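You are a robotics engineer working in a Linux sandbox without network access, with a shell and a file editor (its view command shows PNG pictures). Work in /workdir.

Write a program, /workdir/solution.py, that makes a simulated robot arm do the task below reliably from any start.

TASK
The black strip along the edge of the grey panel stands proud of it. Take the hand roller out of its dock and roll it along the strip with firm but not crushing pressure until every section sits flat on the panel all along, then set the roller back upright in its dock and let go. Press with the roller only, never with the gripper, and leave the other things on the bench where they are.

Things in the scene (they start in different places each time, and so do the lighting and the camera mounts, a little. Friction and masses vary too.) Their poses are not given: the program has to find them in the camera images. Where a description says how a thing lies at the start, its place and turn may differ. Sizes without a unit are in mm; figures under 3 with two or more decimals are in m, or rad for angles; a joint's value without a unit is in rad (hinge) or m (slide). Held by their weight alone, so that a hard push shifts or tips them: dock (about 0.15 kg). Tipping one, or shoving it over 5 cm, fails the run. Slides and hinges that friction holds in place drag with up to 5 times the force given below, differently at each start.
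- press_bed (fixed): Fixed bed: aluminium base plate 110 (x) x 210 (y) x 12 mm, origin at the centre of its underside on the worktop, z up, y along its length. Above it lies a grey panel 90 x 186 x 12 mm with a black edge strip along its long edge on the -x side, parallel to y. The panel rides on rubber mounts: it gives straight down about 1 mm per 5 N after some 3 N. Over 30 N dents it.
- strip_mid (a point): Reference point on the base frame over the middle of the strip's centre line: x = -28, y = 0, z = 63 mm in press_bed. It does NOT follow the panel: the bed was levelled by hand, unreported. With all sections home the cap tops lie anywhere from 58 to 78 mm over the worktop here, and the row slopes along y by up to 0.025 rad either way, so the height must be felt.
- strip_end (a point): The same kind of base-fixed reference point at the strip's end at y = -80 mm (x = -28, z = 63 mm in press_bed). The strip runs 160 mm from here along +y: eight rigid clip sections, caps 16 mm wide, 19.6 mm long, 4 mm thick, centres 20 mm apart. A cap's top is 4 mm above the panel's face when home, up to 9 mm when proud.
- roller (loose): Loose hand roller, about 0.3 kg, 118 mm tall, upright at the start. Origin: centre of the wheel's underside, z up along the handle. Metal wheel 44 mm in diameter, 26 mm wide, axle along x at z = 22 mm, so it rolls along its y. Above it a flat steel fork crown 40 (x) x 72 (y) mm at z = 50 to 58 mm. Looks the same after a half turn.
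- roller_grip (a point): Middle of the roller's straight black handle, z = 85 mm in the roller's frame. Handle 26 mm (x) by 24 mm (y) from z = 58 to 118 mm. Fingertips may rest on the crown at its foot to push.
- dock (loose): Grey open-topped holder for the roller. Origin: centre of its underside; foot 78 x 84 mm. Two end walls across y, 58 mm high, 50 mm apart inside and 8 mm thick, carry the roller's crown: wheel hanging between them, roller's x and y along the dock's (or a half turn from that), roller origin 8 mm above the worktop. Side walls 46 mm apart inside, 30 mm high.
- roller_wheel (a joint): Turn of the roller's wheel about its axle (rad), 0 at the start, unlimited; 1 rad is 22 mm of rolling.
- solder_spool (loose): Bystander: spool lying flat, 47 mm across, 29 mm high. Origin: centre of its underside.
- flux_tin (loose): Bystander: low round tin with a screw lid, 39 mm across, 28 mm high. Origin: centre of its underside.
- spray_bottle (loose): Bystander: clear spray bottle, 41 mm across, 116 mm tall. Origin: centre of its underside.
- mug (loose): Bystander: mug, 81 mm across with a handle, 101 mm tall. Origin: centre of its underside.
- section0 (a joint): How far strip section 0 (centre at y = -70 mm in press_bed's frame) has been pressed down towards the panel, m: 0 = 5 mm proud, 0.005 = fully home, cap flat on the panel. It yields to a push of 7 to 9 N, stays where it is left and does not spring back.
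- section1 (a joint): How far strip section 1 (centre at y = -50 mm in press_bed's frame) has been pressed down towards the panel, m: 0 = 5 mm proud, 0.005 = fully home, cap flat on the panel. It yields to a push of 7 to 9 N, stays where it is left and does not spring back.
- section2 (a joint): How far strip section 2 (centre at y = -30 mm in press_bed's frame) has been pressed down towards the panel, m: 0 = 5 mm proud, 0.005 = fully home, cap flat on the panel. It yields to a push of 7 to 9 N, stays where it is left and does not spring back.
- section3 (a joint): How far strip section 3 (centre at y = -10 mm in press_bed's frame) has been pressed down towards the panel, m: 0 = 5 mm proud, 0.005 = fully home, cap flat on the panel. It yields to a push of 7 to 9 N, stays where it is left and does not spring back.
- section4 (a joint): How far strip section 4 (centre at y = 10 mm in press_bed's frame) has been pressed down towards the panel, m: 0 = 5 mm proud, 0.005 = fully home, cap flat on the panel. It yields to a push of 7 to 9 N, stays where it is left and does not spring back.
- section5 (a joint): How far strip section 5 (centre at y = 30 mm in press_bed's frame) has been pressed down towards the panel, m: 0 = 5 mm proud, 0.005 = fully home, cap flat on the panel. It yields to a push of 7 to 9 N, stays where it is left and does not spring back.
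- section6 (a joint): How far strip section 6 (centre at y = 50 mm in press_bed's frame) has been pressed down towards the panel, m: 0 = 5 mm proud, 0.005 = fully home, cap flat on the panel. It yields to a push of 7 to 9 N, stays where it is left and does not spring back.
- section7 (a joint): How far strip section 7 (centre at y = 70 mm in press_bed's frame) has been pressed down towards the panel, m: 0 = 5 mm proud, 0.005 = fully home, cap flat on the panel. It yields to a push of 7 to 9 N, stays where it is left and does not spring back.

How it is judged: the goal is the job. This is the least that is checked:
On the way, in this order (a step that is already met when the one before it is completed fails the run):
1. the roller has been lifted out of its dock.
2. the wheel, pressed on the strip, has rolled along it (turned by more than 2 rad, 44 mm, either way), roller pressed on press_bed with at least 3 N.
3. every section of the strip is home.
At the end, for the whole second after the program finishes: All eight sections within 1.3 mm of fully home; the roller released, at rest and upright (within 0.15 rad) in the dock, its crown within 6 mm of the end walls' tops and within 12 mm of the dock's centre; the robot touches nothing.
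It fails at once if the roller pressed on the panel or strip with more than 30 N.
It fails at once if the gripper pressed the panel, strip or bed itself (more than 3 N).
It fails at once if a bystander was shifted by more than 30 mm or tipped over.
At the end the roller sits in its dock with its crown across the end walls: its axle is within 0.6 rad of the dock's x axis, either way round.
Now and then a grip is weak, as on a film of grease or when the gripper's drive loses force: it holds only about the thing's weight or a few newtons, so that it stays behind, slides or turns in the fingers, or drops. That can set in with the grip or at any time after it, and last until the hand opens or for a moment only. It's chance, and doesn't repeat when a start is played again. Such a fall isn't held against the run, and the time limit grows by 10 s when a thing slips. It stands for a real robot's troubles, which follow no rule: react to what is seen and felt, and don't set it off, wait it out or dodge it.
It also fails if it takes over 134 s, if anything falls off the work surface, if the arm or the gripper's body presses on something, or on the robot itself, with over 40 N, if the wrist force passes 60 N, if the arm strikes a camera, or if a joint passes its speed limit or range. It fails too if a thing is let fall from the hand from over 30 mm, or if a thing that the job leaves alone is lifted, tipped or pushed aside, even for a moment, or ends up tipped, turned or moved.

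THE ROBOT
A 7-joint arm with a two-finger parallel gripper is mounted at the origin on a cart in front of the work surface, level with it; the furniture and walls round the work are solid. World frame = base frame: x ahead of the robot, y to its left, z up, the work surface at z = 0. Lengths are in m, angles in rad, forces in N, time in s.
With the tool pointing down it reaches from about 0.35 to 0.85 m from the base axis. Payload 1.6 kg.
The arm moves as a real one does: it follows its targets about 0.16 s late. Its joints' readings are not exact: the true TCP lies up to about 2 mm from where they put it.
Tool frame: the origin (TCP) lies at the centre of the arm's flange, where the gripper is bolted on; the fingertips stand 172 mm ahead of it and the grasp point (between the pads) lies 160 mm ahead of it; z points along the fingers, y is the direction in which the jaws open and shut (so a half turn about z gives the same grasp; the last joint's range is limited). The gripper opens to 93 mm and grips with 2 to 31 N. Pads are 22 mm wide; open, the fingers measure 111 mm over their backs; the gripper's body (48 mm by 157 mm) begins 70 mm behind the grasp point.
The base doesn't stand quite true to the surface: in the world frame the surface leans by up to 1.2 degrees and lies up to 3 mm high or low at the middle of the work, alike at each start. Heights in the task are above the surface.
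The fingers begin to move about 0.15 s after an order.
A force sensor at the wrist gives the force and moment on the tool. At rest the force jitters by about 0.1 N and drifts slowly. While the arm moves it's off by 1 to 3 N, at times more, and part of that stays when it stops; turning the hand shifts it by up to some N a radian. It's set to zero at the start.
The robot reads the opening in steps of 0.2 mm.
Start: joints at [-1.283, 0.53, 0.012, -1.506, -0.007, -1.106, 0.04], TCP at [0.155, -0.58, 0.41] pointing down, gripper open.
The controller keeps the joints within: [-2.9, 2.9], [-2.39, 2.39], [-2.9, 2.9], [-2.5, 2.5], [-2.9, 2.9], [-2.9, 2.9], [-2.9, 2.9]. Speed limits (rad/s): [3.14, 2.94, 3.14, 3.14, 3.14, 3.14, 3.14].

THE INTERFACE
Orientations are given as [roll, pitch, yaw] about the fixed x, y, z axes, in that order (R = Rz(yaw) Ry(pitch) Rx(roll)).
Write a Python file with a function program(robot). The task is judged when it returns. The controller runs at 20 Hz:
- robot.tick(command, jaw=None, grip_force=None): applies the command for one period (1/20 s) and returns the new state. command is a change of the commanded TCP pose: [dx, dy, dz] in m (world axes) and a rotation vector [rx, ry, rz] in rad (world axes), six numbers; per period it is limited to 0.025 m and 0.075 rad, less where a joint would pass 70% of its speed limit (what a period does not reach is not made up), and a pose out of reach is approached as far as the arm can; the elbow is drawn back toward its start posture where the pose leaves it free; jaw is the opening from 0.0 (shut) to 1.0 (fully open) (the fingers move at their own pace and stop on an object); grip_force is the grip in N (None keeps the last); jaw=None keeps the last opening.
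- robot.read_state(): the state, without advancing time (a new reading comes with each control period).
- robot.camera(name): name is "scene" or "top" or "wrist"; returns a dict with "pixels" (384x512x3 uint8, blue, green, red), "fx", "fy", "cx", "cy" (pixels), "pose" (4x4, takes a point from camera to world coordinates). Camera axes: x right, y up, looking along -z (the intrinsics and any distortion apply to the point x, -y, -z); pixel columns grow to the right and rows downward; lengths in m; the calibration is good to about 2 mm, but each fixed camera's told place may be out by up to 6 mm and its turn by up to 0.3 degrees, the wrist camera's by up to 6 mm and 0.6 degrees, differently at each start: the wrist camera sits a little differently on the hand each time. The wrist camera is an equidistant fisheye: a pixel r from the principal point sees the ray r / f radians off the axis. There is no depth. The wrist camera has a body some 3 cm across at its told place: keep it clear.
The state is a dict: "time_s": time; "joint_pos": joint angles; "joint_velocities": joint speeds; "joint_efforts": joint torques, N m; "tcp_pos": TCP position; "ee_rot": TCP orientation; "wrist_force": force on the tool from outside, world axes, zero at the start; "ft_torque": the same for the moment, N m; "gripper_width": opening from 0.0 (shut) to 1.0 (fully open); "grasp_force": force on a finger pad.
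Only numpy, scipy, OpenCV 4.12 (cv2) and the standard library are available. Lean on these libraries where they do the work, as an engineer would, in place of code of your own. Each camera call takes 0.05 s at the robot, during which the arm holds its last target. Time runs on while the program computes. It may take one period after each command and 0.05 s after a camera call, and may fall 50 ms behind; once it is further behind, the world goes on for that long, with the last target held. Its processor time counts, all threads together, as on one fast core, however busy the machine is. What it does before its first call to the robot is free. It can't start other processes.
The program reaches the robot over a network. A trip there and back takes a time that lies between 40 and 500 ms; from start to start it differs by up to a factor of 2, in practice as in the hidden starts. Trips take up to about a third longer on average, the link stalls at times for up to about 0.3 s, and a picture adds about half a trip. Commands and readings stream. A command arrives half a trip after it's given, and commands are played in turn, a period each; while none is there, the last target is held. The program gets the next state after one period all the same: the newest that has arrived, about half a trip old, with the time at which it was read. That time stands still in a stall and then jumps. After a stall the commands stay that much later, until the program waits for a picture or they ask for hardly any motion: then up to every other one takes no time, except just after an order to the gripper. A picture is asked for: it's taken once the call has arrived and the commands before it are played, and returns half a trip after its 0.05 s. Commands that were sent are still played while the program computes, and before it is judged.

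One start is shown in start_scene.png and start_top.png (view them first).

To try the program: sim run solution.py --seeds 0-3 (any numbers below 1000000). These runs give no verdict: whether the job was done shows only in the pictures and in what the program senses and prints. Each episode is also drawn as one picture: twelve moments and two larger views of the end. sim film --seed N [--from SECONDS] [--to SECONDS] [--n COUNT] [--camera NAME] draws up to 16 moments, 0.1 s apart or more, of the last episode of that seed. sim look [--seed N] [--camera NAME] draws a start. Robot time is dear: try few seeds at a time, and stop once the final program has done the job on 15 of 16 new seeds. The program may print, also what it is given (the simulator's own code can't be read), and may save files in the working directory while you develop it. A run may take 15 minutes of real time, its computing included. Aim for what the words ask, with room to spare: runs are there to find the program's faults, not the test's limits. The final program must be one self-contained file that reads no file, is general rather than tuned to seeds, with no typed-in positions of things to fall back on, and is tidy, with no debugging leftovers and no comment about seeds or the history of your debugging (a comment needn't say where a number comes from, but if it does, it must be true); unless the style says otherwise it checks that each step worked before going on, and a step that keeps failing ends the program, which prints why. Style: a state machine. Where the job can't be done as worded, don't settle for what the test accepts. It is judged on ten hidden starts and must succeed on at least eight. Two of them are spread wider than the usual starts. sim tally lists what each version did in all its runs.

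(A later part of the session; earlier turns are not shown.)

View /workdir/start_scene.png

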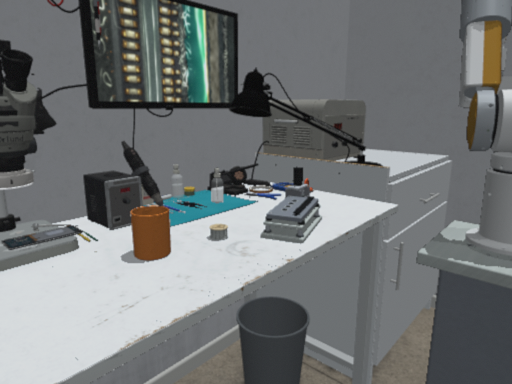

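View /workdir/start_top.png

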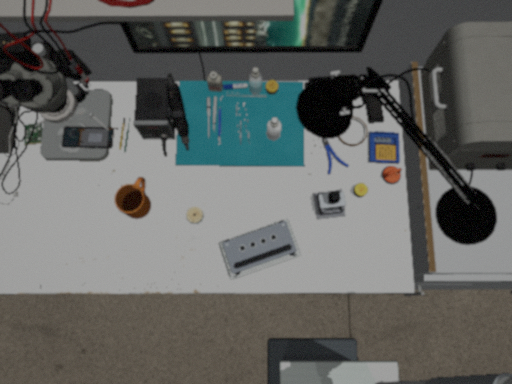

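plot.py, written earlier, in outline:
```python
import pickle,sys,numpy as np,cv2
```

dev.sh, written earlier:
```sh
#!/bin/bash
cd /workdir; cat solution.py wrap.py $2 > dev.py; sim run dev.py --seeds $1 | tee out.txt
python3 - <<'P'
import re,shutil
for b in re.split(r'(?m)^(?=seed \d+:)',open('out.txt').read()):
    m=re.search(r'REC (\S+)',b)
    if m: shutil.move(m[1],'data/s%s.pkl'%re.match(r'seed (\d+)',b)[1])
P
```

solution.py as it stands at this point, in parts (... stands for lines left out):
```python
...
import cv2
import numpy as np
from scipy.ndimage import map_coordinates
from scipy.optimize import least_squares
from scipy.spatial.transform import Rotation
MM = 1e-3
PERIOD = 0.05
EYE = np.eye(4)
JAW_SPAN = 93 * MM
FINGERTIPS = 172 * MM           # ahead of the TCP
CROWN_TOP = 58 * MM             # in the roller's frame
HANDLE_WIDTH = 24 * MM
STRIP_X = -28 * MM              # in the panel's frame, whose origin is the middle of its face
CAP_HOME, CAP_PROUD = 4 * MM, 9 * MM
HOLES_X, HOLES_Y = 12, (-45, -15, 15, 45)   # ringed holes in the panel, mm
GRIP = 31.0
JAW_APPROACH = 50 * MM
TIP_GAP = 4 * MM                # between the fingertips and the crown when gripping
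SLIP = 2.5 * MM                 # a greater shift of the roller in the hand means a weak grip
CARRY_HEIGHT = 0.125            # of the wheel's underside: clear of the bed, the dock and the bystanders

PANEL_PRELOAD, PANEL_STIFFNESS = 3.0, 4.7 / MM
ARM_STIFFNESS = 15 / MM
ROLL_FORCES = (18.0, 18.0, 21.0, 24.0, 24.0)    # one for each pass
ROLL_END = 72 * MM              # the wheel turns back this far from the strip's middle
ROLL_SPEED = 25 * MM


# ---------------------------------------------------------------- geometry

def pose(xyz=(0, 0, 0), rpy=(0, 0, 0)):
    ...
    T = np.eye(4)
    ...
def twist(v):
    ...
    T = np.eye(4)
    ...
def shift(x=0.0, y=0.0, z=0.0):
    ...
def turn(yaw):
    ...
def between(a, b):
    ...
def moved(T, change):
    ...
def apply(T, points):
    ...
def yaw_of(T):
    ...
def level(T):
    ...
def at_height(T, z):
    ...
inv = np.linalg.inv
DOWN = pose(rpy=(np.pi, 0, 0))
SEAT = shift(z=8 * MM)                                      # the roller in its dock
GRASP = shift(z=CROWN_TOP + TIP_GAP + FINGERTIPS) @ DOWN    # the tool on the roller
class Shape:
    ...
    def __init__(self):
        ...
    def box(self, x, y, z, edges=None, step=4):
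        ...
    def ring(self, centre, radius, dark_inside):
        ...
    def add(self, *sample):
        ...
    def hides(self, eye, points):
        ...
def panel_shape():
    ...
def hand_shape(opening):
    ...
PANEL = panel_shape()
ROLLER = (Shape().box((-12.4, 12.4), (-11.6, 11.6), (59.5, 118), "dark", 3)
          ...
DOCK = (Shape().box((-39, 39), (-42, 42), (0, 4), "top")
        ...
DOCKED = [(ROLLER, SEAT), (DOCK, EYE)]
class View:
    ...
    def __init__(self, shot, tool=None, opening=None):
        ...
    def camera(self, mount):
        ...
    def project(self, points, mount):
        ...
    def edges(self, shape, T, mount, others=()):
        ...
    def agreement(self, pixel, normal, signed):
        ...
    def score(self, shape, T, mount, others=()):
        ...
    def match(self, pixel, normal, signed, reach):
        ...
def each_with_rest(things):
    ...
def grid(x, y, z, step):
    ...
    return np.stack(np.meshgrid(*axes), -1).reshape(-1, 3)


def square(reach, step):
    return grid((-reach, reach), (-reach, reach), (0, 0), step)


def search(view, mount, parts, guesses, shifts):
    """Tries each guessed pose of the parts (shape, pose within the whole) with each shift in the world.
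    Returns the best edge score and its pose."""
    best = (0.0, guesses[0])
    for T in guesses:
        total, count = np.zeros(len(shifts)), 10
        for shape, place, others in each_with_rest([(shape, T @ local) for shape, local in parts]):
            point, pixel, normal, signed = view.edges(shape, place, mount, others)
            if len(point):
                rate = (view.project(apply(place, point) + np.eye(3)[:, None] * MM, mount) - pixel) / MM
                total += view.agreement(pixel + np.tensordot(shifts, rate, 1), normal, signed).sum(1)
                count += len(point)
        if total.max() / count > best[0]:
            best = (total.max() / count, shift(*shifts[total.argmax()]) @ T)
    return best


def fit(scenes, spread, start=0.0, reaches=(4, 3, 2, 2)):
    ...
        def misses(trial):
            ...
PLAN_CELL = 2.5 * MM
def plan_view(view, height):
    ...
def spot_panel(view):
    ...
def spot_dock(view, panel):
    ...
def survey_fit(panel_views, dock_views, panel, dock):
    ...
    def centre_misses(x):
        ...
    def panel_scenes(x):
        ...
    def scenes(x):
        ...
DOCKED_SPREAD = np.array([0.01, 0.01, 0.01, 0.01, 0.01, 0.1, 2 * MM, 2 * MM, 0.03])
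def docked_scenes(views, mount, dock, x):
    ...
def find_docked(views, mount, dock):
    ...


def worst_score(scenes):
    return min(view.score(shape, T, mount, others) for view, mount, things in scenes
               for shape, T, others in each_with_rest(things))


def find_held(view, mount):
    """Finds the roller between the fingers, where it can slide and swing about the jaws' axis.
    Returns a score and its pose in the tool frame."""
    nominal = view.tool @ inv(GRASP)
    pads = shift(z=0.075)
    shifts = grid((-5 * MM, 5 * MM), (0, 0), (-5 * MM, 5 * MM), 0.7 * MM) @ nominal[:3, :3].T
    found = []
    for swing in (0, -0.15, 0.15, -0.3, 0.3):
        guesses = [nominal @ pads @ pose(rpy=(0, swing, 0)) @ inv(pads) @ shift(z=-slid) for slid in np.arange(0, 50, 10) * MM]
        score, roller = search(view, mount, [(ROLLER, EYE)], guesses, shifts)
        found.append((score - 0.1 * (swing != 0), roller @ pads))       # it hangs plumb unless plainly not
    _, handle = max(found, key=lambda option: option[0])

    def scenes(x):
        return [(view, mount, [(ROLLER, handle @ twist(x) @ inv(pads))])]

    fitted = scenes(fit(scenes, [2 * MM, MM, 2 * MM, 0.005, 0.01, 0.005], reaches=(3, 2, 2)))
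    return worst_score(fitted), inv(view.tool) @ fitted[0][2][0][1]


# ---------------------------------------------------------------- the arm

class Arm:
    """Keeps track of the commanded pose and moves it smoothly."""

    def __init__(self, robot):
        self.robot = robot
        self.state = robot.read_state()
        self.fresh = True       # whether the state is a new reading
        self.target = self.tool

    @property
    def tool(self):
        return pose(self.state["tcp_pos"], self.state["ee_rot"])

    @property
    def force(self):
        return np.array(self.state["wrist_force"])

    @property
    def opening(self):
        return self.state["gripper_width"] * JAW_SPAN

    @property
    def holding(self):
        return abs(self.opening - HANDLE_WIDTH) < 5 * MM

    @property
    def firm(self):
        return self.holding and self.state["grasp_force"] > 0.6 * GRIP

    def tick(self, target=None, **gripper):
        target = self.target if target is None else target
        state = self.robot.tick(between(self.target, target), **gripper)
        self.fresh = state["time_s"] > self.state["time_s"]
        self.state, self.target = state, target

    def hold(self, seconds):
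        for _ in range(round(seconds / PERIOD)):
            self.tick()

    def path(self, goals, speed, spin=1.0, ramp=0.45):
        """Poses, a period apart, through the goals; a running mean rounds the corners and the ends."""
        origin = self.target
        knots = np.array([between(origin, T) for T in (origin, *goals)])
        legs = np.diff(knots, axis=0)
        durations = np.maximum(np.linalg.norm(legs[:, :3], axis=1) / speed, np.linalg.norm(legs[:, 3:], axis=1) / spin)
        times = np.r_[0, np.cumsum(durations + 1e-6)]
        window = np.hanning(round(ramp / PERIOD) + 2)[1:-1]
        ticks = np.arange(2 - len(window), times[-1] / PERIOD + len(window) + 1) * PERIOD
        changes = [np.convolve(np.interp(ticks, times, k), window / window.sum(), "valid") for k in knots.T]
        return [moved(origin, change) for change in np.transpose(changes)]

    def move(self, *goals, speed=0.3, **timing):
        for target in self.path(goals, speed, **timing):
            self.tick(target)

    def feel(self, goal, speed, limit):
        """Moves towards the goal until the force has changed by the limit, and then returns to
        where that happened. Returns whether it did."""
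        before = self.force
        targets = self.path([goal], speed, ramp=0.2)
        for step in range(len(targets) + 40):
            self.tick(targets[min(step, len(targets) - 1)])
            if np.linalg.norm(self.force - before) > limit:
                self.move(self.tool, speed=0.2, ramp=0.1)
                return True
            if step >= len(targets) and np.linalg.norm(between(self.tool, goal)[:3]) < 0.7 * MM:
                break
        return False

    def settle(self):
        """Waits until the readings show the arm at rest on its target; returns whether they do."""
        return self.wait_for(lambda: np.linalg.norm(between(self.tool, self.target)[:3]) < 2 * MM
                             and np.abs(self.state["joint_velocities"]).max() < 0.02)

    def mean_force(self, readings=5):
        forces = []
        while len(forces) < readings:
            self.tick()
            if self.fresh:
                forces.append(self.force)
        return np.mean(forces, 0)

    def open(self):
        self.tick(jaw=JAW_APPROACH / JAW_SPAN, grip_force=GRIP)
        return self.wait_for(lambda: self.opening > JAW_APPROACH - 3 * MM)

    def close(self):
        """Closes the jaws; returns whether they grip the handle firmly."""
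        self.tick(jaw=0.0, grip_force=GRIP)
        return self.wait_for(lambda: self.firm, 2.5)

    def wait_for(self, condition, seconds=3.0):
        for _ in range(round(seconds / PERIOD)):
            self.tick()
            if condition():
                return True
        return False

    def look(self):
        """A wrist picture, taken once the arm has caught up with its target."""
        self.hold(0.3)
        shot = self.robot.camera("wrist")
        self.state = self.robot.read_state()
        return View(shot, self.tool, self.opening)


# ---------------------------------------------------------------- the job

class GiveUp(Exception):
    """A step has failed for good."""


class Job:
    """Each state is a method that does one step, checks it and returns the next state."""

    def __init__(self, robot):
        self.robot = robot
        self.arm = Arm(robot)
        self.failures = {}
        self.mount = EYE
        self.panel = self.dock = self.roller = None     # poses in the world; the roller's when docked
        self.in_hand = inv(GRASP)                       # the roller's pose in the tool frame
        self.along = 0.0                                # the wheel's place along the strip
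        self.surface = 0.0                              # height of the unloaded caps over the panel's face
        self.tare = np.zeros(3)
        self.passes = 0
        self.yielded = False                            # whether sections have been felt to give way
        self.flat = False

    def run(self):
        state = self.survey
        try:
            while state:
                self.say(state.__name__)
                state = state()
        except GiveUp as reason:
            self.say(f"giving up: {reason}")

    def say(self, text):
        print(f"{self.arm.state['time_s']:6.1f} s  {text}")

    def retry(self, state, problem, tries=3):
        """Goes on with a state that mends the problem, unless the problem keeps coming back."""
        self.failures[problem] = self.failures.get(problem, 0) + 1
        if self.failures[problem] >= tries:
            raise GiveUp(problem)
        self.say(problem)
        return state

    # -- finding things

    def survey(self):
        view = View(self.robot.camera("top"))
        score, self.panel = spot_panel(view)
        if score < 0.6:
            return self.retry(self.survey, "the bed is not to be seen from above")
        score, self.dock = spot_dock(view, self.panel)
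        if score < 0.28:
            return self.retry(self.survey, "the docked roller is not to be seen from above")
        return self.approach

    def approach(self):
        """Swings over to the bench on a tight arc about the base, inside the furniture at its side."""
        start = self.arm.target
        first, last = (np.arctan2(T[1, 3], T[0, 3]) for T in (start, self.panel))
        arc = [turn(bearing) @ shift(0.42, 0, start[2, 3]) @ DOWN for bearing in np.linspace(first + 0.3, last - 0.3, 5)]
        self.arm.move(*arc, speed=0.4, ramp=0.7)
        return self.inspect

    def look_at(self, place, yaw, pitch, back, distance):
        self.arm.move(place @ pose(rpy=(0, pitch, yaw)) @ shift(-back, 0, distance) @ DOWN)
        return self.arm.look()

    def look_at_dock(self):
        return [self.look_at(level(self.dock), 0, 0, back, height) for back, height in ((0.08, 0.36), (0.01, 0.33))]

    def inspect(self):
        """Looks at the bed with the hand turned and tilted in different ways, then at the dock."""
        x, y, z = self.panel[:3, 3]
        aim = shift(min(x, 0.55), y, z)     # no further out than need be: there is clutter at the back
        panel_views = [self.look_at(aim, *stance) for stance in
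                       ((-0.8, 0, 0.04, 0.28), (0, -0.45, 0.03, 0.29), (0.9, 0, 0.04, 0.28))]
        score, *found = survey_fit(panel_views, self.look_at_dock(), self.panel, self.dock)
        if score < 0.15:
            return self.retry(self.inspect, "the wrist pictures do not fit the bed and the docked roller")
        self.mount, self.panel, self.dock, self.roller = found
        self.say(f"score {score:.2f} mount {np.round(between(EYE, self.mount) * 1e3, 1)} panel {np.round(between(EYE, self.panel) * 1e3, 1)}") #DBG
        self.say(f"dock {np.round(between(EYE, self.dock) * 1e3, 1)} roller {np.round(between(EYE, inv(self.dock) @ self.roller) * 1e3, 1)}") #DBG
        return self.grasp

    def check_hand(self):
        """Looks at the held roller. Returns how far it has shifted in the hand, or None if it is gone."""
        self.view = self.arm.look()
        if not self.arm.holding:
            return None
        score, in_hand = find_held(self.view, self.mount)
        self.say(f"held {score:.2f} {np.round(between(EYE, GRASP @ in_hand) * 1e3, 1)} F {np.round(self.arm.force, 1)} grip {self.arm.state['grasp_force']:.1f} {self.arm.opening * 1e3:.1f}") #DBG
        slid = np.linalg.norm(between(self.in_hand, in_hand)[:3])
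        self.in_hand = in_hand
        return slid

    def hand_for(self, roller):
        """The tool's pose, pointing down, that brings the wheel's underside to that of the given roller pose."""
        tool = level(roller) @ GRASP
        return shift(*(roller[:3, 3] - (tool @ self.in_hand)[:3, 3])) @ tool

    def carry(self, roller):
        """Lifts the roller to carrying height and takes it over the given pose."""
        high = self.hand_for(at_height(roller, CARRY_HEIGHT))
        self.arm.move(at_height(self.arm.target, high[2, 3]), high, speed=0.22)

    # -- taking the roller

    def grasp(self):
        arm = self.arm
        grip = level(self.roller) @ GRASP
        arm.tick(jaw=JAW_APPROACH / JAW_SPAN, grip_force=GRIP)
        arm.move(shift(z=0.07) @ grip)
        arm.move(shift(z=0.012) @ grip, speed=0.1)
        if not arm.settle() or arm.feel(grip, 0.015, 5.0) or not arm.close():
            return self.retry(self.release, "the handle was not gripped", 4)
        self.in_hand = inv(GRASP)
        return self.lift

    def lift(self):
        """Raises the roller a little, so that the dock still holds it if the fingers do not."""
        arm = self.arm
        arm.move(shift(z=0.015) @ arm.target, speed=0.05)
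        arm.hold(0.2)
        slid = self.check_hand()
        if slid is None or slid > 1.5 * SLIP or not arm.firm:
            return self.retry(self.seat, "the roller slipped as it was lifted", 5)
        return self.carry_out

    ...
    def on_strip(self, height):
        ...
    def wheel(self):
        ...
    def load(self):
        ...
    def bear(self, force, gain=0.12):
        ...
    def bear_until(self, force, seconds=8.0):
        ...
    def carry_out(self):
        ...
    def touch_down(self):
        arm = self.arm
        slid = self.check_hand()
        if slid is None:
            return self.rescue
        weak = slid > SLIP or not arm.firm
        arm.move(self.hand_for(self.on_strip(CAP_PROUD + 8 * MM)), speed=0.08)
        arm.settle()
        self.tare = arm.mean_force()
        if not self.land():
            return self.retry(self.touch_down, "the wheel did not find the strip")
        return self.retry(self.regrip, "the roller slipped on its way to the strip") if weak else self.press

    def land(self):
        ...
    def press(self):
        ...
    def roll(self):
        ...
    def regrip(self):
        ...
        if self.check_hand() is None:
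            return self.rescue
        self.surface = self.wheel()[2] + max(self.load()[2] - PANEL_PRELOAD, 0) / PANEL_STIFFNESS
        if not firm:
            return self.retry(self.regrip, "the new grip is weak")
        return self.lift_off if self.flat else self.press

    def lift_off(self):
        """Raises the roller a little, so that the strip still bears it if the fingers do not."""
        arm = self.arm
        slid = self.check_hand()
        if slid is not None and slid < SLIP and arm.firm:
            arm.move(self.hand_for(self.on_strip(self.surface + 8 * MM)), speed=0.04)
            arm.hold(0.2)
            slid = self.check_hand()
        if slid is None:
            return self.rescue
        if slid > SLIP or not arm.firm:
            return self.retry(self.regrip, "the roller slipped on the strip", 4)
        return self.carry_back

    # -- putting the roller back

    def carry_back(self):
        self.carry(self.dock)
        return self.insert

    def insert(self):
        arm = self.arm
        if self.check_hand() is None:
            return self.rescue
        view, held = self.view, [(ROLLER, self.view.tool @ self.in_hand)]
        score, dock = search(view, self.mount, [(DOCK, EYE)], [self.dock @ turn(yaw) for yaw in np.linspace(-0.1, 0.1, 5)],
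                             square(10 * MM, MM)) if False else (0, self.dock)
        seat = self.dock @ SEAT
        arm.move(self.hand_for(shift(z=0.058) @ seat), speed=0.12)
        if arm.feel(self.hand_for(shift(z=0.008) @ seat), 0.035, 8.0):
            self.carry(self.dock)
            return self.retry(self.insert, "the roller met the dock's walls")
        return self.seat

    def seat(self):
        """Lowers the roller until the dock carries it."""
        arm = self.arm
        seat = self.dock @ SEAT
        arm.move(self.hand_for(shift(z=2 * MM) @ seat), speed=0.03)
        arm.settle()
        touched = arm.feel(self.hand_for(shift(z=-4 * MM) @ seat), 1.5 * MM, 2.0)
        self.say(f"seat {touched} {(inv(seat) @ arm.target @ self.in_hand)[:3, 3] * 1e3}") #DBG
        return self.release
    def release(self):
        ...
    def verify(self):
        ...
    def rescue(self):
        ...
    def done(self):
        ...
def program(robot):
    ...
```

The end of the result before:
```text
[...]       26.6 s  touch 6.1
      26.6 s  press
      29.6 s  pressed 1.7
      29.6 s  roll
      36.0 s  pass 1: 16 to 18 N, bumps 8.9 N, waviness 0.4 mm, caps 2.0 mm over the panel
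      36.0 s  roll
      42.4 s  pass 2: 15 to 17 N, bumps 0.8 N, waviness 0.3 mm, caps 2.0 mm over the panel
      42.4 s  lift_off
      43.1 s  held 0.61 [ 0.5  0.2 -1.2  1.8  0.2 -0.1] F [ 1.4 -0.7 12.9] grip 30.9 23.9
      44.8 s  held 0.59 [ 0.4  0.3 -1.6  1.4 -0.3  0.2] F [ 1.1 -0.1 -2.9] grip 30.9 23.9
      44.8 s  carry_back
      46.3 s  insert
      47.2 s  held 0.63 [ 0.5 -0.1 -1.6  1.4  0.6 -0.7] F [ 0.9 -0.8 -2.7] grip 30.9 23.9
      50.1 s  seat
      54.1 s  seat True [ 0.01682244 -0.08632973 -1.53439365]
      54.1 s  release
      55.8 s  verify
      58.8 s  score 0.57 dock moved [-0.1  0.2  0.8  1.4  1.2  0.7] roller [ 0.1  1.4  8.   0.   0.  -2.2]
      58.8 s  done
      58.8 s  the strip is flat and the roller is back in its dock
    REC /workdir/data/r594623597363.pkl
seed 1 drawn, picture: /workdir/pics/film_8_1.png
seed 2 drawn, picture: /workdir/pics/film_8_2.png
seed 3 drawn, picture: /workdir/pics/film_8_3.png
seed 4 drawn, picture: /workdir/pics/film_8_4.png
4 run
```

```bash
cd /workdir; python3 - <<'E'
from plot import *
ims=[]
for s,a,b in ((1,24,50),(2,24,46),(3,39,58),(4,23,44)):
    plot(s,a,b);i=cv2.imread('p.png');ims+=[i[:280],i[540:810]]
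cv2.imwrite('p.png',np.vstack(ims))
E
```

View /workdir/p.png

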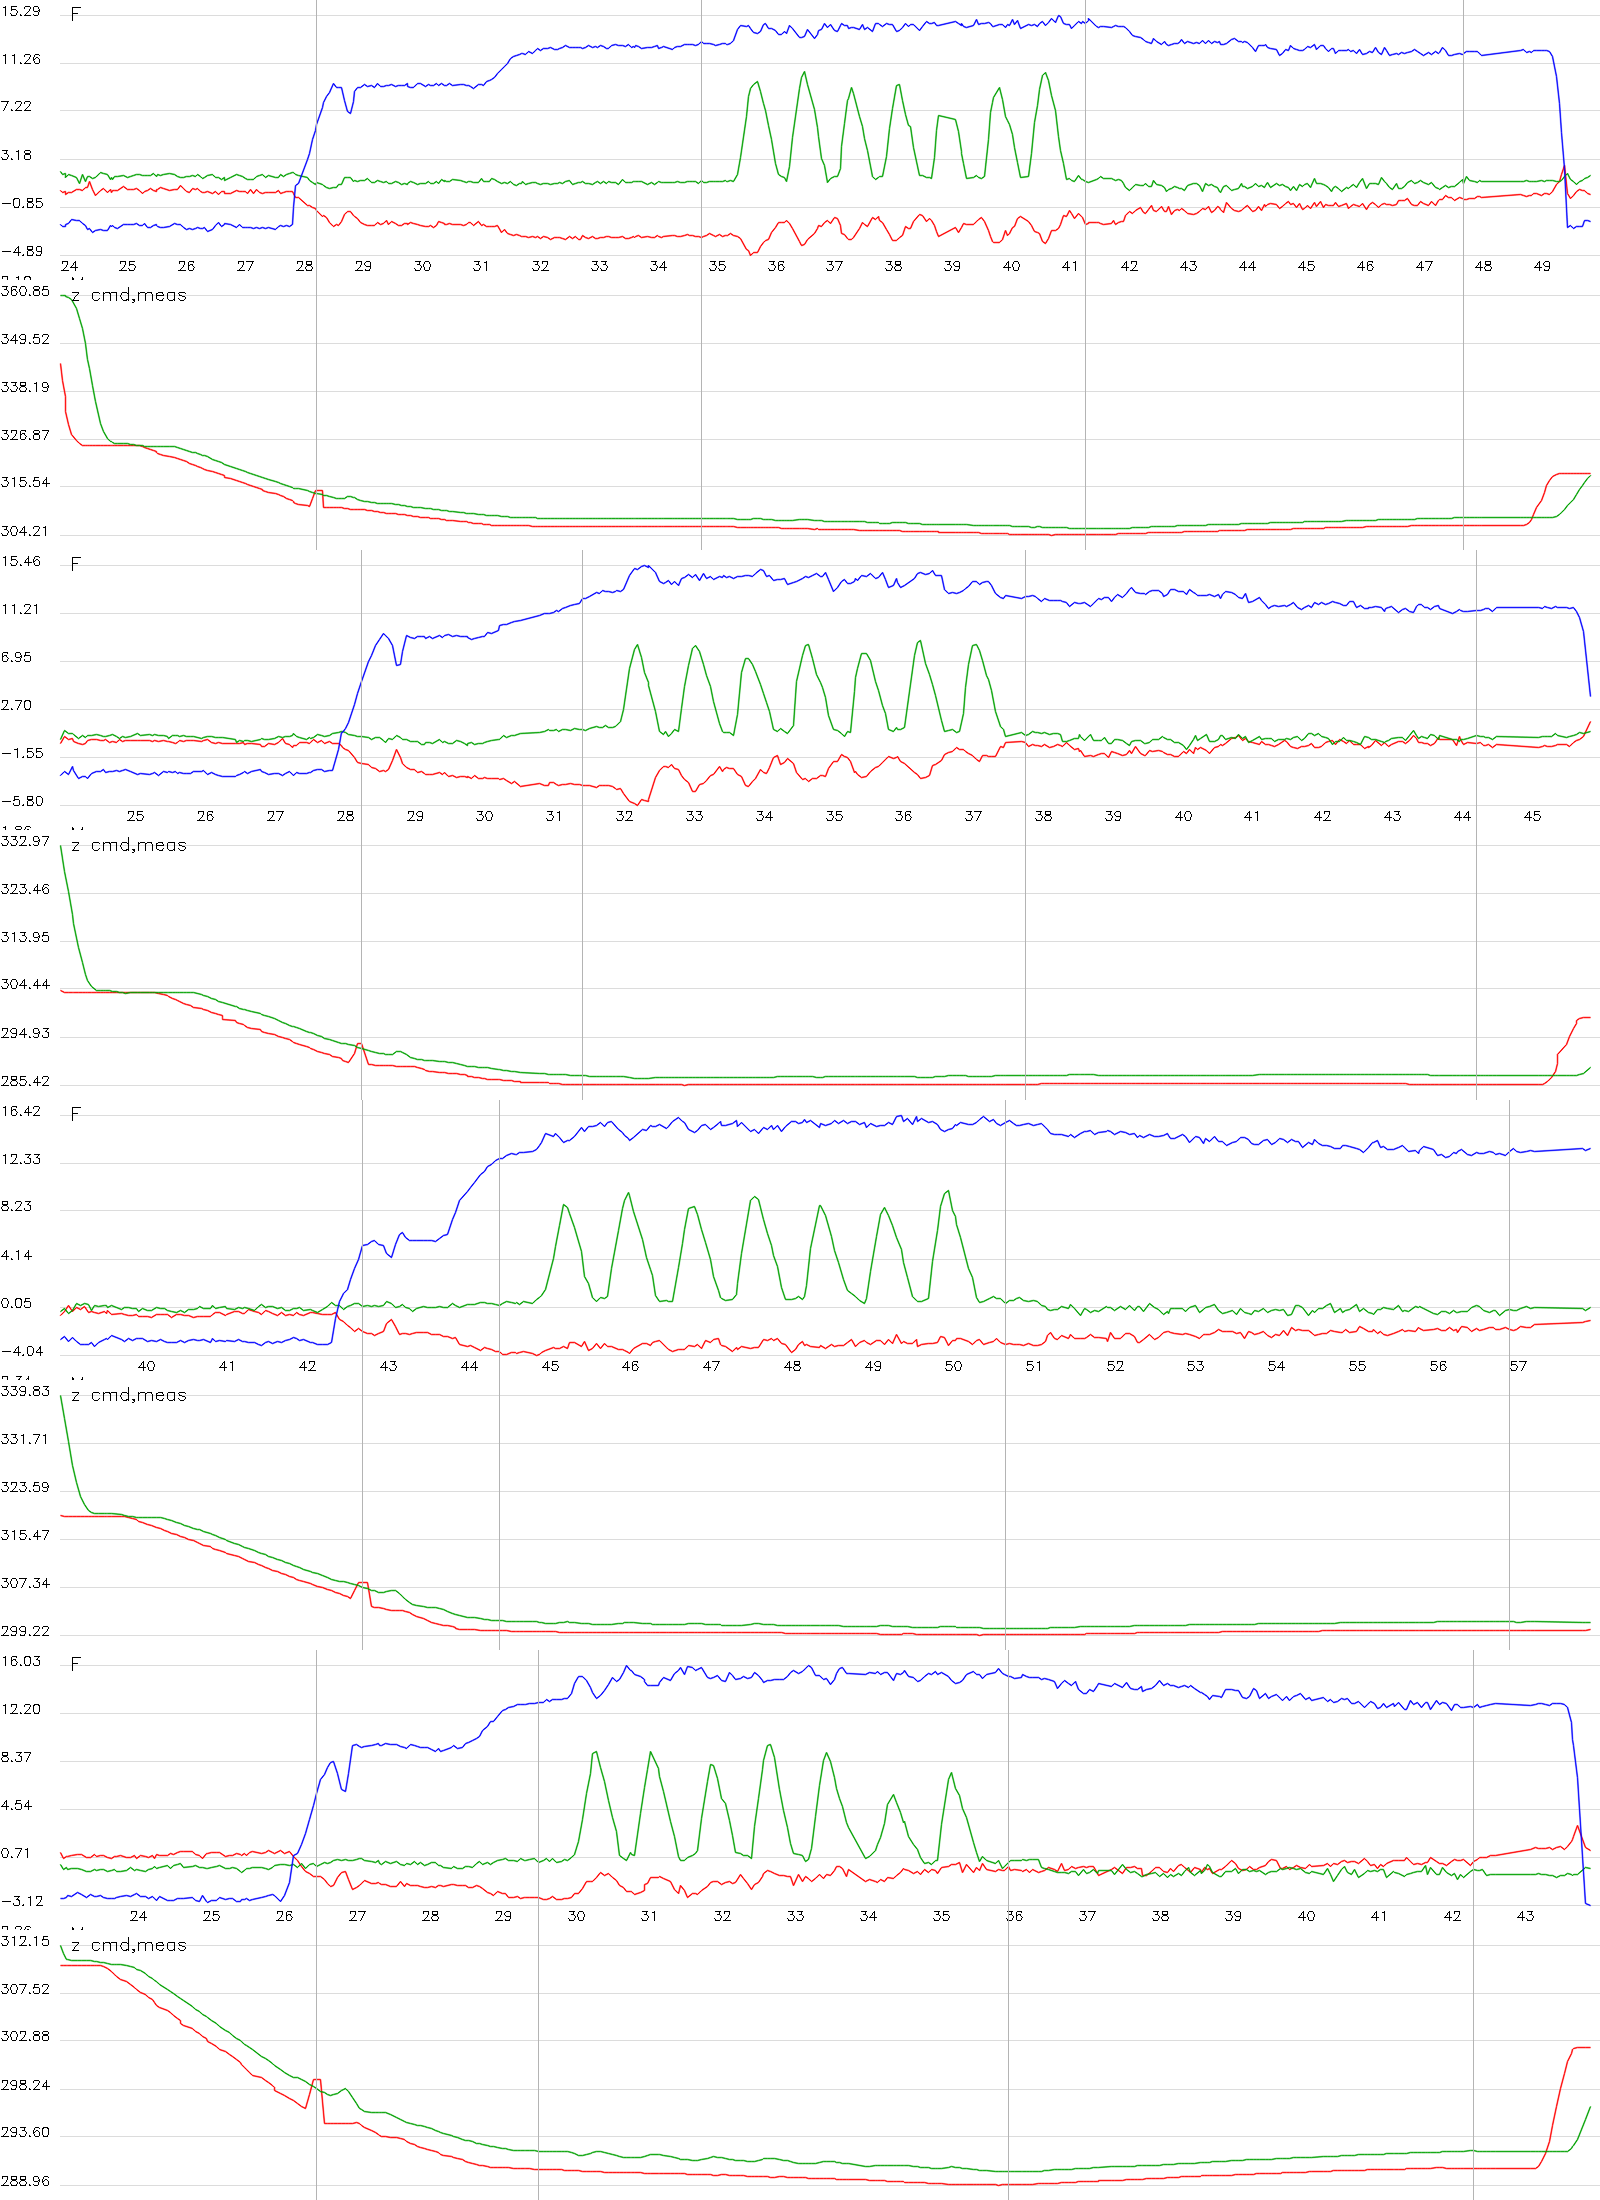

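```bash
cd /workdir; python3 - <<'E'
s=open('solution.py').read()
def rep(a,b,new):
    global s
    i=s.index(a);j=s.index(b,i);s=s[:i]+new+s[j:]
s=s.replace('''def search(view, mount, parts, guesses, shifts):
    """Tries each guessed pose of the parts (shape, pose within the whole) with each shift in the world.
    Returns the best edge score and its pose."""''','''def search(view, mount, parts, guesses, shifts, blockers=()):
    """Tries each guessed pose of the parts (shape, pose within the whole) with each shift in the world.
    Returns the best edge score and its pose."""''').replace("view.edges(shape, place, mount, others)","view.edges(shape, place, mount, [*others, *blockers])")
rep("def find_held","# ---------------------------------------------------------------- the arm",'''def find_held(view, mount, last, fresh_grip):
    """The roller's pose in the tool frame, and its score. One picture tells little about a shift along the
    line of sight, so in a fresh grip the roller's height is taken as known, and after that it is taken to
    slide along its handle only, unless a pose that has swung or shifted across fits plainly better."""
    pads = shift(z=0.075)
    last = view.tool @ last

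    def refined(guesses, shifts, spread):
        _, roller = search(view, mount, [(ROLLER, EYE)], guesses, shifts @ last[:3, :3].T)

        def place(x):
            return roller @ pads @ twist(x) @ inv(pads)

        roller = place(fit(lambda x: [(view, mount, [(ROLLER, place(x))])], spread, reaches=(3, 2, 2)))
        return view.score(ROLLER, roller, mount), inv(view.tool) @ roller

    still = 1e-5
    if fresh_grip:
        return refined([last], grid((-5 * MM, 5 * MM), (0, 0), (0, 0), 0.5 * MM), [MM, MM, still, still, still, still])
    slides = [last @ shift(z=z) for z in np.arange(-40, 41, 10) * MM if (inv(view.tool) @ last @ shift(z=z))[2, 3] > 0.222]
    slid = refined(slides, grid((0, 0), (0, 0), (-5 * MM, 5 * MM), 0.5 * MM), [still, still, MM, still, still, still])
    swings = [T @ pads @ pose(rpy=(0, swing, 0)) @ inv(pads) for T in slides for swing in np.linspace(-0.3, 0.3, 7)]
    swung = refined(swings, grid((-6 * MM, 6 * MM), (0, 0), (-5 * MM, 5 * MM), MM), [MM, still, MM, still, 0.03, still])
    return swung if swung[0] > slid[0] + 0.15 else slid


''')
rep("    def feel(","    def settle(",'''    def feel(self, goal, speed, limit, zero=None):
        """Moves down to the goal until the upward force exceeds zero (by default the present force) by the
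        limit, and then returns to where that happened. Returns whether it did."""
        zero = self.force if zero is None else zero
        targets = self.path([goal], speed, ramp=0.2)
        for step in range(len(targets) + 25):
            self.tick(targets[min(step, len(targets) - 1)])
            if self.force[2] - zero[2] > limit:
                self.tick(at_height(self.target, self.tool[2, 3]))
                self.hold(0.5)
                return True
            if step >= len(targets) and self.tool[2, 3] - goal[2, 3] < 0.5 * MM:
                break
        return False

''')
s=s.replace("ARM_STIFFNESS = 15 / MM","ARM_STIFFNESS = 12 / MM").replace("(18.0, 18.0, 21.0, 24.0, 24.0)","(19.0, 19.0, 21.0, 23.0, 24.0)")
s=s.replace('''        self.surface = 0.0  ''','''        self.way = 1.0                                  # its direction of travel
        self.trim = 0.0                                 # extra depth that the arm's give calls for
        self.surface = 0.0  ''')
rep("    def check_hand","    def hand_for",'''    def check_hand(self, fresh_grip=False):
        """Looks at the held roller. Returns how far it has shifted in the hand, or None if it is gone."""
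        self.view = self.arm.look()
        if not self.arm.holding:
            return None
        score, in_hand = find_held(self.view, self.mount, self.in_hand, fresh_grip)
        self.say(f"held {score:.2f} {np.round(between(EYE, GRASP @ in_hand) * 1e3, 1)} F {np.round(self.arm.force, 1)} grip {self.arm.state['grasp_force']:.1f} {self.arm.opening * 1e3:.1f}") #DBG
        slid = np.linalg.norm(between(self.in_hand, in_hand)[:3])
        self.in_hand = in_hand
        return slid

''')
rep("    def carry(","    # -- taking",'''    def carry(self, roller):
        """Lifts the roller to carrying height, takes it across and lowers it to the given pose."""
        goal = self.hand_for(roller)
        high = self.hand_for(at_height(roller, CARRY_HEIGHT))
        self.arm.move(at_height(self.arm.target, high[2, 3]), high, goal, speed=0.22, ramp=0.35)

''')
s=s.replace('''        self.in_hand = inv(GRASP)
        return self.lift
''','''        self.in_hand = inv(GRASP)
        self.check_hand(fresh_grip=True)
        return self.lift
''').replace("slid > 1.5 * SLIP","slid > SLIP")
rep("    def bear(","    def lift_off",'''    def felt_surface(self):
        """Height of the unloaded caps under the wheel, from the readings of its height and its load."""
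        return self.wheel()[2] + max(self.load()[2] - PANEL_PRELOAD, 0) / PANEL_STIFFNESS

    def bear(self, force, gain=0.12):
        """One period of pressing. Each reading tells where the unloaded surface lies, however late
        it arrives; the target is set as far below that as the force needs."""
        if self.arm.fresh:
            self.surface += gain * (self.felt_surface() - self.surface)
        depth = (force - PANEL_PRELOAD) / PANEL_STIFFNESS + force / ARM_STIFFNESS + self.trim
        self.arm.tick(self.hand_for(self.on_strip(self.surface - depth)))

    def bear_until(self, force):
        """Presses in place until the force is about reached; returns whether it was."""
        self.surface = self.felt_surface()
        for _ in range(round(6.0 / PERIOD)):
            self.bear(force, 0.3)
            if abs(self.load()[2] - force) < 0.2 * force:
                return True
        return False

    def land(self, load):
        """Lowers the hand until the wheel bears a load; returns whether it does. The hand stops in any
        case a little beyond where its fingertips would hold the roller on a flat strip."""
        floor = (self.on_strip(CAP_HOME - 6 * MM) @ GRASP @ shift(z=TIP_GAP))[2, 3]
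        return self.load()[2] > load or self.arm.feel(at_height(self.arm.target, floor), 5 * MM, load, self.tare)

    def carry_out(self):
        self.way = -np.copysign(1, apply(inv(self.panel), self.dock[:3, 3])[1])
        self.along = -self.way * ROLL_END
        self.carry(self.on_strip(CAP_PROUD + 25 * MM))
        return self.touch_down

    def touch_down(self):
        arm = self.arm
        slid = self.check_hand()
        if slid is None:
            return self.rescue
        self.tare = arm.force
        arm.move(self.hand_for(self.on_strip(CAP_PROUD + 4 * MM)), speed=0.06)
        if slid > SLIP or not arm.firm:
            return self.retry(self.regrip, "the roller slipped on its way to the strip")
        if not self.land(4.0):
            return self.retry(self.touch_down, "the wheel did not find the strip")
        self.say(f"touch {self.felt_surface() * 1e3:.1f}") #DBG
        return self.press

    def press(self):
        if not self.bear_until(ROLL_FORCES[self.passes]):
            return self.retry(self.regrip, "the pressure does not build up")
        return self.roll

    def roll(self):
        """Rolls to the strip's end. A proud section holds the wheel back as it is pressed down, or lifts
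        it if it does not yield: the strip is flat once a whole pass under full pressure feels neither."""
        arm, force = self.arm, ROLL_FORCES[self.passes]
        start, felt = self.along, []
        for step in range(round((2 * ROLL_END / ROLL_SPEED + 3) / PERIOD)):
            self.along = np.clip(start + self.way * ROLL_SPEED * PERIOD * step, -ROLL_END, ROLL_END)
            self.bear(force)
            along, (_, drag, load) = self.wheel()[1], self.load()
            if not arm.firm or load < 0.4 * force:
                return self.retry(self.regrip, "the roller slipped while rolling", 4)
            if arm.fresh:
                self.trim = np.clip(self.trim + 0.012 * (force - load) / PANEL_STIFFNESS, -0.8 * MM, 0.8 * MM)
                felt.append((along, -self.way * drag, load, self.felt_surface()))
                self.yielded |= felt[-1][1] > 4.0
            if self.way * along > ROLL_END - 2 * MM:
                break
        else:
            return self.retry(self.regrip, "the wheel did not reach the strip's end")
        self.way = -self.way
        if abs(self.along - start) < 1.9 * ROLL_END:
            return self.roll
        self.passes += 1
        along, drag, load, surface = np.transpose(felt)
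        bump = drag.max() - np.percentile(drag, 20)
        waviness = np.ptp(surface - np.polyval(np.polyfit(along, surface, 1), along))
        self.say(f"pass {self.passes}: {load.min():.0f} to {load.max():.0f} N, bumps {bump:.1f} N, "
                 f"waviness {waviness / MM:.1f} mm, caps {surface.mean() / MM:.1f} mm over the panel")
        self.flat = self.yielded and bump < 2.5 and waviness < 1.0 * MM and load.min() > 0.75 * force
        return self.lift_off if self.finished_rolling else self.roll

    @property
    def finished_rolling(self):
        return self.flat or self.passes == len(ROLL_FORCES)

    def regrip(self):
        """Renews the grip while the roller stands on the strip: the fingers slide down the handle until
        their tips hold the crown down, and open and close there."""
        arm = self.arm
        self.land(2.0)
        arm.tick(grip_force=2.0)
        arm.hold(1.0)
        self.in_hand = shift(z=-TIP_GAP) @ inv(GRASP)
        if not (self.land(10.0) and self.bear_until(12.0)):
            return self.retry(self.regrip, "the fingertips did not find the crown")
        renewed = arm.open() and arm.close()
        if self.check_hand(fresh_grip=True) is None:
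            return self.rescue
        if not renewed:
            return self.retry(self.regrip, "the new grip is weak")
        return self.lift_off if self.finished_rolling else self.press

''')
s=s.replace("arm.move(self.hand_for(self.on_strip(self.surface + 8 * MM)), speed=0.04)","arm.move(self.hand_for(self.on_strip(self.felt_surface() + 8 * MM)), speed=0.04)")
rep("    def carry_back","    def seat",'''    def carry_back(self):
        self.carry(shift(z=0.085) @ self.dock)
        return self.insert

    def insert(self):
        arm = self.arm
        if self.check_hand() is None:
            return self.rescue
        held = [(ROLLER, self.view.tool @ self.in_hand)]
        guesses = [self.dock @ turn(yaw) for yaw in np.linspace(-0.3, 0.3, 13)]
        score, dock = search(self.view, self.mount, [(DOCK, EYE)], guesses, square(20 * MM, MM), held)
        self.say(f"dock {score:.2f} {self.view.score(DOCK, self.dock, self.mount, held):.2f} {np.round(between(self.dock, dock) * 1e3, 1)}") #DBG
        if score > self.view.score(DOCK, self.dock, self.mount, held) + 0.2:
            self.say("the dock has been shifted")
            self.dock = dock
        seat = self.dock @ SEAT
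        arm.move(self.hand_for(shift(z=0.058) @ seat), speed=0.1)
        if arm.feel(self.hand_for(shift(z=0.008) @ seat), 0.035, 8.0):
            return self.retry(self.carry_back, "the roller met the dock's walls")
        return self.seat

''')
open('solution.py','w').write(s)
E
./dev.sh 5-10
```

```text
seed 5: ran (57.75 s, 0.68 s of it while the program computed)
  peaks (forces smoothed over 0.04 s; joint_speed as a share of its limit): {'wrist_N': 19.41, 'joint_speed': 0.47}
  printed:
       0.0 s  survey
       0.0 s  approach
       3.0 s  inspect
      13.5 s  score 0.54 mount [-2.  -5.   2.8  1.1  2.3 -2.2] panel [ 559.6  121.5   51.6   22.1    9.9 -506. ]
      13.5 s  dock [ 440.2  -36.9   -3.5    9.5    3.9 -364.2] roller [ 0.3 -0.5  8.   0.   0.  -1. ]
      13.5 s  grasp
      18.4 s  held 0.60 [ 0.3  0.5 -0.   0.   0.   0. ] F [-0.8 -0.7  3.6] grip 31.0 23.9
      18.4 s  lift
      20.1 s  held 0.60 [ 0.3  0.5  0.1  0.  -0.  -0. ] F [-0.1 -0.9 -3.1] grip 30.9 23.9
      20.1 s  carry_out
      21.7 s  touch_down
      22.4 s  held 0.58 [ 0.3  0.5  0.5  0.  -0.  -0. ] F [-0.2 -0.2 -3. ] grip 30.9 23.9
      25.2 s  touch 9.3
      25.2 s  press
      27.3 s  roll
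      33.6 s  pass 1: 16 to 20 N, bumps 9.3 N, waviness 0.4 mm, caps 4.2 mm over the panel
      33.6 s  roll
      40.1 s  pass 2: 16 to 20 N, bumps 0.8 N, waviness 0.3 mm, caps 4.1 mm over the panel
      40.1 s  lift_off
      40.9 s  held 0.60 [ 0.3  0.5 -0.8  0.   0.  -0. ] F [-2.   0.1 16.3] grip 30.9 23.9
      42.6 s  held 0.60 [ 0.3  0.5 -0.9  0.   0.  -0. ] F [-0.5 -0.5 -3.3] grip 30.9 23.9
      42.6 s  carry_back
      44.1 s  insert
      44.8 s  held 0.58 [ 0.3  0.5 -1.   0.   0.  -0. ] F [-0.2 -0.8 -3. ] grip 30.9 23.9
      44.8 s  dock 0.56 0.52 [1. 0. 0. 0. 0. 0.]
      47.5 s  seat
      51.5 s  seat True [ 0.00477738 -0.00742417 -0.86670741]
      51.5 s  release
      53.2 s  verify
      56.2 s  score 0.53 dock moved [-0.2  0.2  0.3 -2.8  1.6 -5.7] roller [ 0.4  0.1  8.   0.   0.  -1.8]
      56.2 s  done
      56.2 s  the strip is flat and the roller is back in its dock
    REC /workdir/data/r825586167187.pkl
seed 6: ran (60.8 s, 0.73 s of it while the program computed)
  peaks (forces smoothed over 0.04 s; joint_speed as a share of its limit): {'wrist_N': 17.05, 'joint_speed': 0.49}
  printed:
       0.0 s  survey
       0.0 s  approach
       3.1 s  inspect
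      14.0 s  score 0.54 mount [-2.   0.7 -3.4  4.8  0.5 -7.1] panel [550.1 235.9  60.8  20.5   5.3 279.9]
      14.0 s  dock [ 476.7  -30.4   -3.     8.6    7.1 -137.5] roller [ 0.  -0.7  8.   0.   0.   2.9]
      14.0 s  grasp
      19.3 s  held 0.54 [ 0.8  0.2 -0.  -0.  -0.  -0. ] F [-0.8  0.3 -0.3] grip 20.3 23.9
      19.3 s  lift
      21.1 s  held 0.55 [ 0.8  0.2 -0.2 -0.  -0.  -0. ] F [-1.4 -0.4 -3. ] grip 31.0 23.9
      21.1 s  carry_out
      23.0 s  touch_down
      23.8 s  held 0.58 [ 0.8  0.2  0.  -0.  -0.  -0. ] F [-1.7 -0.4 -2.6] grip 31.0 23.9
      26.6 s  touch 9.7
      26.6 s  press
      29.7 s  roll
      36.1 s  pass 1: 15 to 17 N, bumps 8.5 N, waviness 0.4 mm, caps 5.0 mm over the panel
      36.1 s  roll
      42.5 s  pass 2: 17 to 20 N, bumps 0.9 N, waviness 0.3 mm, caps 4.9 mm over the panel
      42.5 s  lift_off
      43.3 s  held 0.57 [ 0.8  0.2 -0.5 -0.  -0.  -0. ] F [-2.9 -1.3 15.5] grip 31.0 23.9
      45.1 s  held 0.58 [ 0.8  0.2 -0.4 -0.  -0.  -0. ] F [-1.4 -0.5 -2.9] grip 31.0 23.9
      45.1 s  carry_back
      46.8 s  insert
      47.6 s  held 0.58 [ 0.8  0.2 -0.6 -0.  -0.  -0. ] F [-1.2 -0.1 -2.7] grip 31.0 23.9
      47.6 s  dock 0.60 0.60 [0. 0. 0. 0. 0. 0.]
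      50.6 s  seat
      54.4 s  seat True [ 0.00404045 -0.00429998 -0.52915763]
      54.4 s  release
      56.1 s  verify
      59.2 s  score 0.51 dock moved [-0.   0.  -0.7 -2.2 -3.3 -0.6] roller [-0.1  0.3  8.  -0.   0.  -6.7]
      59.2 s  done
      59.2 s  the strip is flat and the roller is back in its dock
    REC /workdir/data/r825785024005.pkl
seed 7: ran (63.58 s, 0.7 s of it while the program computed)
  peaks (forces smoothed over 0.04 s; joint_speed as a share of its limit): {'wrist_N': 18.04, 'joint_speed': 0.52}
  printed:
       0.0 s  survey
       0.0 s  approach
       3.3 s  inspect
      14.7 s  score 0.57 mount [ 0.5 -0.1 -0.1  5.3 -0.1 -8.7] panel [ 514.1  215.4   62.9   10.9    9.3 -330.9]
      14.7 s  dock [540.3 411.7  -0.    6.2   9.2 257.4] roller [-0.1 -0.7  8.  -0.  -0.  -4.7]
      14.7 s  grasp
      20.3 s  held 0.52 [ 1.1  0.9 -0.   0.  -0.  -0. ] F [-1.1 -0.4  0.6] grip 30.8 23.9
      20.3 s  lift
      22.3 s  held 0.58 [ 1.1  0.9  0.2  0.  -0.  -0. ] F [-0.8  0.5 -3. ] grip 30.8 23.9
      22.3 s  carry_out
      23.9 s  touch_down
      25.0 s  held 0.62 [ 1.1  0.9  0.1  0.  -0.  -0. ] F [-0.6  0.1 -2.5] grip 30.8 23.9
      28.5 s  touch 6.5
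      28.5 s  press
      32.0 s  roll
      38.5 s  pass 1: 14 to 20 N, bumps 9.6 N, waviness 0.4 mm, caps 3.1 mm over the panel
      38.5 s  roll
      45.1 s  pass 2: 17 to 20 N, bumps 0.8 N, waviness 0.4 mm, caps 3.0 mm over the panel
      45.1 s  lift_off
      46.2 s  held 0.58 [ 1.1  0.9  0.2  0.  -0.  -0. ] F [-0.6  0.  14.9] grip 30.8 23.9
      48.1 s  held 0.57 [ 1.1  0.9 -0.   0.  -0.  -0. ] F [-0.5  0.5 -2.9] grip 30.8 23.9
      48.1 s  carry_back
      49.5 s  insert
      50.4 s  held 0.50 [ 1.1  0.9  1.1  0.  -0.  -0. ] F [-0.9  0.  -2.4] grip 30.8 23.9
      50.4 s  dock 0.56 0.55 [1. 0. 0. 0. 0. 0.]
      53.4 s  seat
      56.5 s  seat True [-0.00911644  0.00808393  1.10421856]
      56.5 s  release
      58.5 s  verify
      62.0 s  score 0.54 dock moved [ 0.   0.1  2.1  3.8 -4.7  2.2] roller [ 0.2  0.9  8.   0.  -0.  -4.7]
      62.0 s  done
      62.0 s  the strip is flat and the roller is back in its dock
    REC /workdir/data/r834156796846.pkl
seed 8: ran (61.36 s, 0.63 s of it while the program computed)
  peaks (forces smoothed over 0.04 s; joint_speed as a share of its limit): {'wrist_N': 19.18, 'joint_speed': 0.57}
  printed:
       0.0 s  survey
       0.0 s  approach
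       3.1 s  inspect
      13.8 s  score 0.53 mount [0.8 0.9 0.2 3.9 0.9 0.2] panel [484.1 186.8  61.5  18.6  10.8  71. ]
      13.8 s  dock [ 502.6 -108.2   -3.5    7.8    5.1 -100.3] roller [ 0.2 -0.2  8.  -0.  -0.  -2.9]
      13.8 s  grasp
      19.0 s  held 0.51 [ 0.5  0.5 -0.  -0.  -0.  -0. ] F [1.4 0.3 5.3] grip 30.9 23.9
      19.0 s  lift
      21.1 s  held 0.58 [ 0.5  0.5 -1.3 -0.  -0.  -0. ] F [ 1.5  0.  -2.6] grip 30.9 23.9
      21.1 s  carry_out
      23.1 s  touch_down
      24.0 s  held 0.60 [ 0.5  0.5 -2.1 -0.   0.  -0. ] F [ 1.4  0.1 -2.4] grip 30.9 23.9
      27.0 s  touch 8.1
      27.0 s  press
      29.4 s  roll
      35.7 s  pass 1: 15 to 19 N, bumps 9.1 N, waviness 0.4 mm, caps 3.4 mm over the panel
      35.7 s  roll
      42.0 s  pass 2: 18 to 20 N, bumps 0.7 N, waviness 0.3 mm, caps 3.3 mm over the panel
      42.0 s  lift_off
      42.8 s  held 0.59 [ 0.5  0.5 -1.6 -0.   0.  -0. ] F [ 0.  0. 17.] grip 30.9 23.9
      44.7 s  held 0.57 [ 0.5  0.5 -2.   0.   0.  -0. ] F [ 2.1  0.5 -2.5] grip 30.9 23.9
      44.7 s  carry_back
      46.5 s  insert
      47.5 s  held 0.57 [ 0.5  0.5 -1.5  0.   0.  -0. ] F [ 1.7  0.4 -2.5] grip 30.9 23.9
      47.5 s  dock 0.59 0.57 [0. 1. 0. 0. 0. 0.]
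      50.3 s  seat
      54.9 s  seat True [ 0.00758847 -0.01045421 -1.38838807]
      54.9 s  release
      56.6 s  verify
      59.8 s  score 0.52 dock moved [ 0.  -0.  -0.3 -0.9  2.2 -3.5] roller [-0.5  0.7  8.  -0.   0.  -3.8]
      59.8 s  done
      59.8 s  the strip is flat and the roller is back in its dock
    REC /workdir/data/r836175213806.pkl
seed 9: ran (57.76 s, 0.77 s of it while the program computed)
  peaks (forces smoothed over 0.04 s; joint_speed as a share of its limit): {'wrist_N': 17.73, 'joint_speed': 0.56}
  printed:
       0.0 s  survey
       0.0 s  approach
       3.2 s  inspect
      13.5 s  score 0.50 mount [-3.3 -0.6 -1.4  1.6  0.9 -5.3] panel [484.9 210.8  54.1  10.6  -1.  428.9]
      13.5 s  dock [449.1 -59.3  -2.9   9.    8.4 335.3] roller [-1.2 -0.3  8.   0.   0.  -2. ]
      13.5 s  grasp
      18.5 s  held 0.45 [ 0.3  0.7 -0.   0.  -0.  -0. ] F [-1.7  0.9  5.3] grip 30.8 23.9
      18.5 s  lift
      20.2 s  held 0.52 [ 0.3  0.7 -0.4 -0.  -0.  -0. ] F [-0.7  0.6 -3. ] grip 30.8 23.9
      20.2 s  carry_out
      22.2 s  touch_down
      23.0 s  held 0.56 [ 0.3  0.7 -0.4  0.  -0.  -0. ] F [-0.9  0.7 -3.1] grip 30.8 23.9
      25.7 s  touch 9.5
      25.7 s  press
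      27.5 s  roll
      33.9 s  pass 1: 16 to 19 N, bumps 9.4 N, waviness 0.5 mm, caps 5.2 mm over the panel
      33.9 s  roll
      40.1 s  pass 2: 18 to 20 N, bumps 0.9 N, waviness 0.3 mm, caps 5.1 mm over the panel
      40.1 s  lift_off
      40.9 s  held 0.53 [ 0.3  0.7 -0.4 -0.  -0.  -0. ] F [-2.   0.3 15.2] grip 30.9 23.9
      42.6 s  held 0.54 [ 0.3  0.7 -0.5 -0.  -0.  -0. ] F [-1.   0.8 -3. ] grip 30.9 23.9
      42.6 s  carry_back
      44.3 s  insert
      45.1 s  held 0.52 [ 0.3  0.7 -0.6 -0.  -0.  -0. ] F [-0.7  1.  -2.8] grip 30.9 23.9
      45.1 s  dock 0.55 0.52 [0. 1. 0. 0. 0. 0.]
      47.9 s  seat
      51.5 s  seat True [ 0.00283203 -0.00426497 -0.41735448]
      51.5 s  release
      53.2 s  verify
      56.2 s  score 0.53 dock moved [ 0.  -0.   0.2 -1.7 -1.5  1.6] roller [-0.   0.5  8.  -0.  -0.   0.8]
      56.2 s  done
      56.2 s  the strip is flat and the roller is back in its dock
    REC /workdir/data/r904287384526.pkl
seed 10: ran (59.48 s, 0.78 s of it while the program computed)
  peaks (forces smoothed over 0.04 s; joint_speed as a share of its limit): {'wrist_N': 18.05, 'joint_speed': 0.49}
  printed:
       0.0 s  survey
       0.0 s  approach
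       3.1 s  inspect
      13.8 s  score 0.53 mount [ 2.7  1.4  4.   4.5 -2.9 -7.2] panel [ 5.371e+02  1.692e+02  6.500e+01 -4.000e-01  8.900e+00 -3.167e+02]
      13.8 s  dock [505.4 414.6   0.7  10.4   7.5 274.9] roller [-0.1 -0.6  8.   0.  -0.  -1.3]
      13.8 s  grasp
      19.0 s  held 0.52 [ 0.6  0.1 -0.   0.  -0.  -0. ] F [-0.5 -2.   1.8] grip 30.8 23.9
      19.0 s  lift
      20.7 s  held 0.54 [ 0.6  0.1 -0.6  0.  -0.  -0. ] F [ 0.3 -0.7 -3.2] grip 30.8 23.9
      20.7 s  carry_out
      22.5 s  touch_down
      23.3 s  held 0.54 [ 0.6  0.1 -0.2  0.  -0.  -0. ] F [-0.1 -0.6 -3.2] grip 30.8 23.9
      26.5 s  touch 7.4
      26.5 s  press
      29.6 s  roll
      36.0 s  pass 1: 15 to 20 N, bumps 9.3 N, waviness 0.4 mm, caps 3.5 mm over the panel
      36.0 s  roll
      42.2 s  pass 2: 17 to 20 N, bumps 0.8 N, waviness 0.4 mm, caps 3.5 mm over the panel
      42.2 s  lift_off
      43.0 s  held 0.54 [ 0.6  0.1 -0.5  0.  -0.  -0. ] F [-0.5 -0.6 14.4] grip 30.8 23.9
      44.9 s  held 0.54 [ 0.6  0.1 -0.6  0.  -0.  -0. ] F [ 0.  -0.7 -3.2] grip 30.8 23.9
      44.9 s  carry_back
      46.4 s  insert
      47.2 s  held 0.51 [ 0.6  0.1  1.   0.  -0.  -0. ] F [ 0.3 -0.8 -3.1] grip 30.8 23.9
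      47.2 s  dock 0.55 0.55 [0. 0. 0. 0. 0. 0.]
      50.0 s  seat
      53.0 s  seat True [-0.00657678  0.01243632  1.09672405]
      53.0 s  release
      54.7 s  verify
      58.0 s  score 0.45 dock moved [ 0.   0.1  0.1 -1.  -1.  -2.1] roller [-0.1  1.3  8.  -0.   0.   2.4]
      58.0 s  done
      58.0 s  the strip is flat and the roller is back in its dock
    REC /workdir/data/r900949635755.pkl
seed 5 drawn, picture: /workdir/pics/film_14_5.png
seed 6 drawn, picture: /workdir/pics/film_14_6.png
seed 7 drawn, picture: /workdir/pics/film_14_7.png
seed 8 drawn, picture: /workdir/pics/film_14_8.png
seed 9 drawn, picture: /workdir/pics/film_14_9.png
seed 10 drawn, picture: /workdir/pics/film_14_10.png
6 run
```

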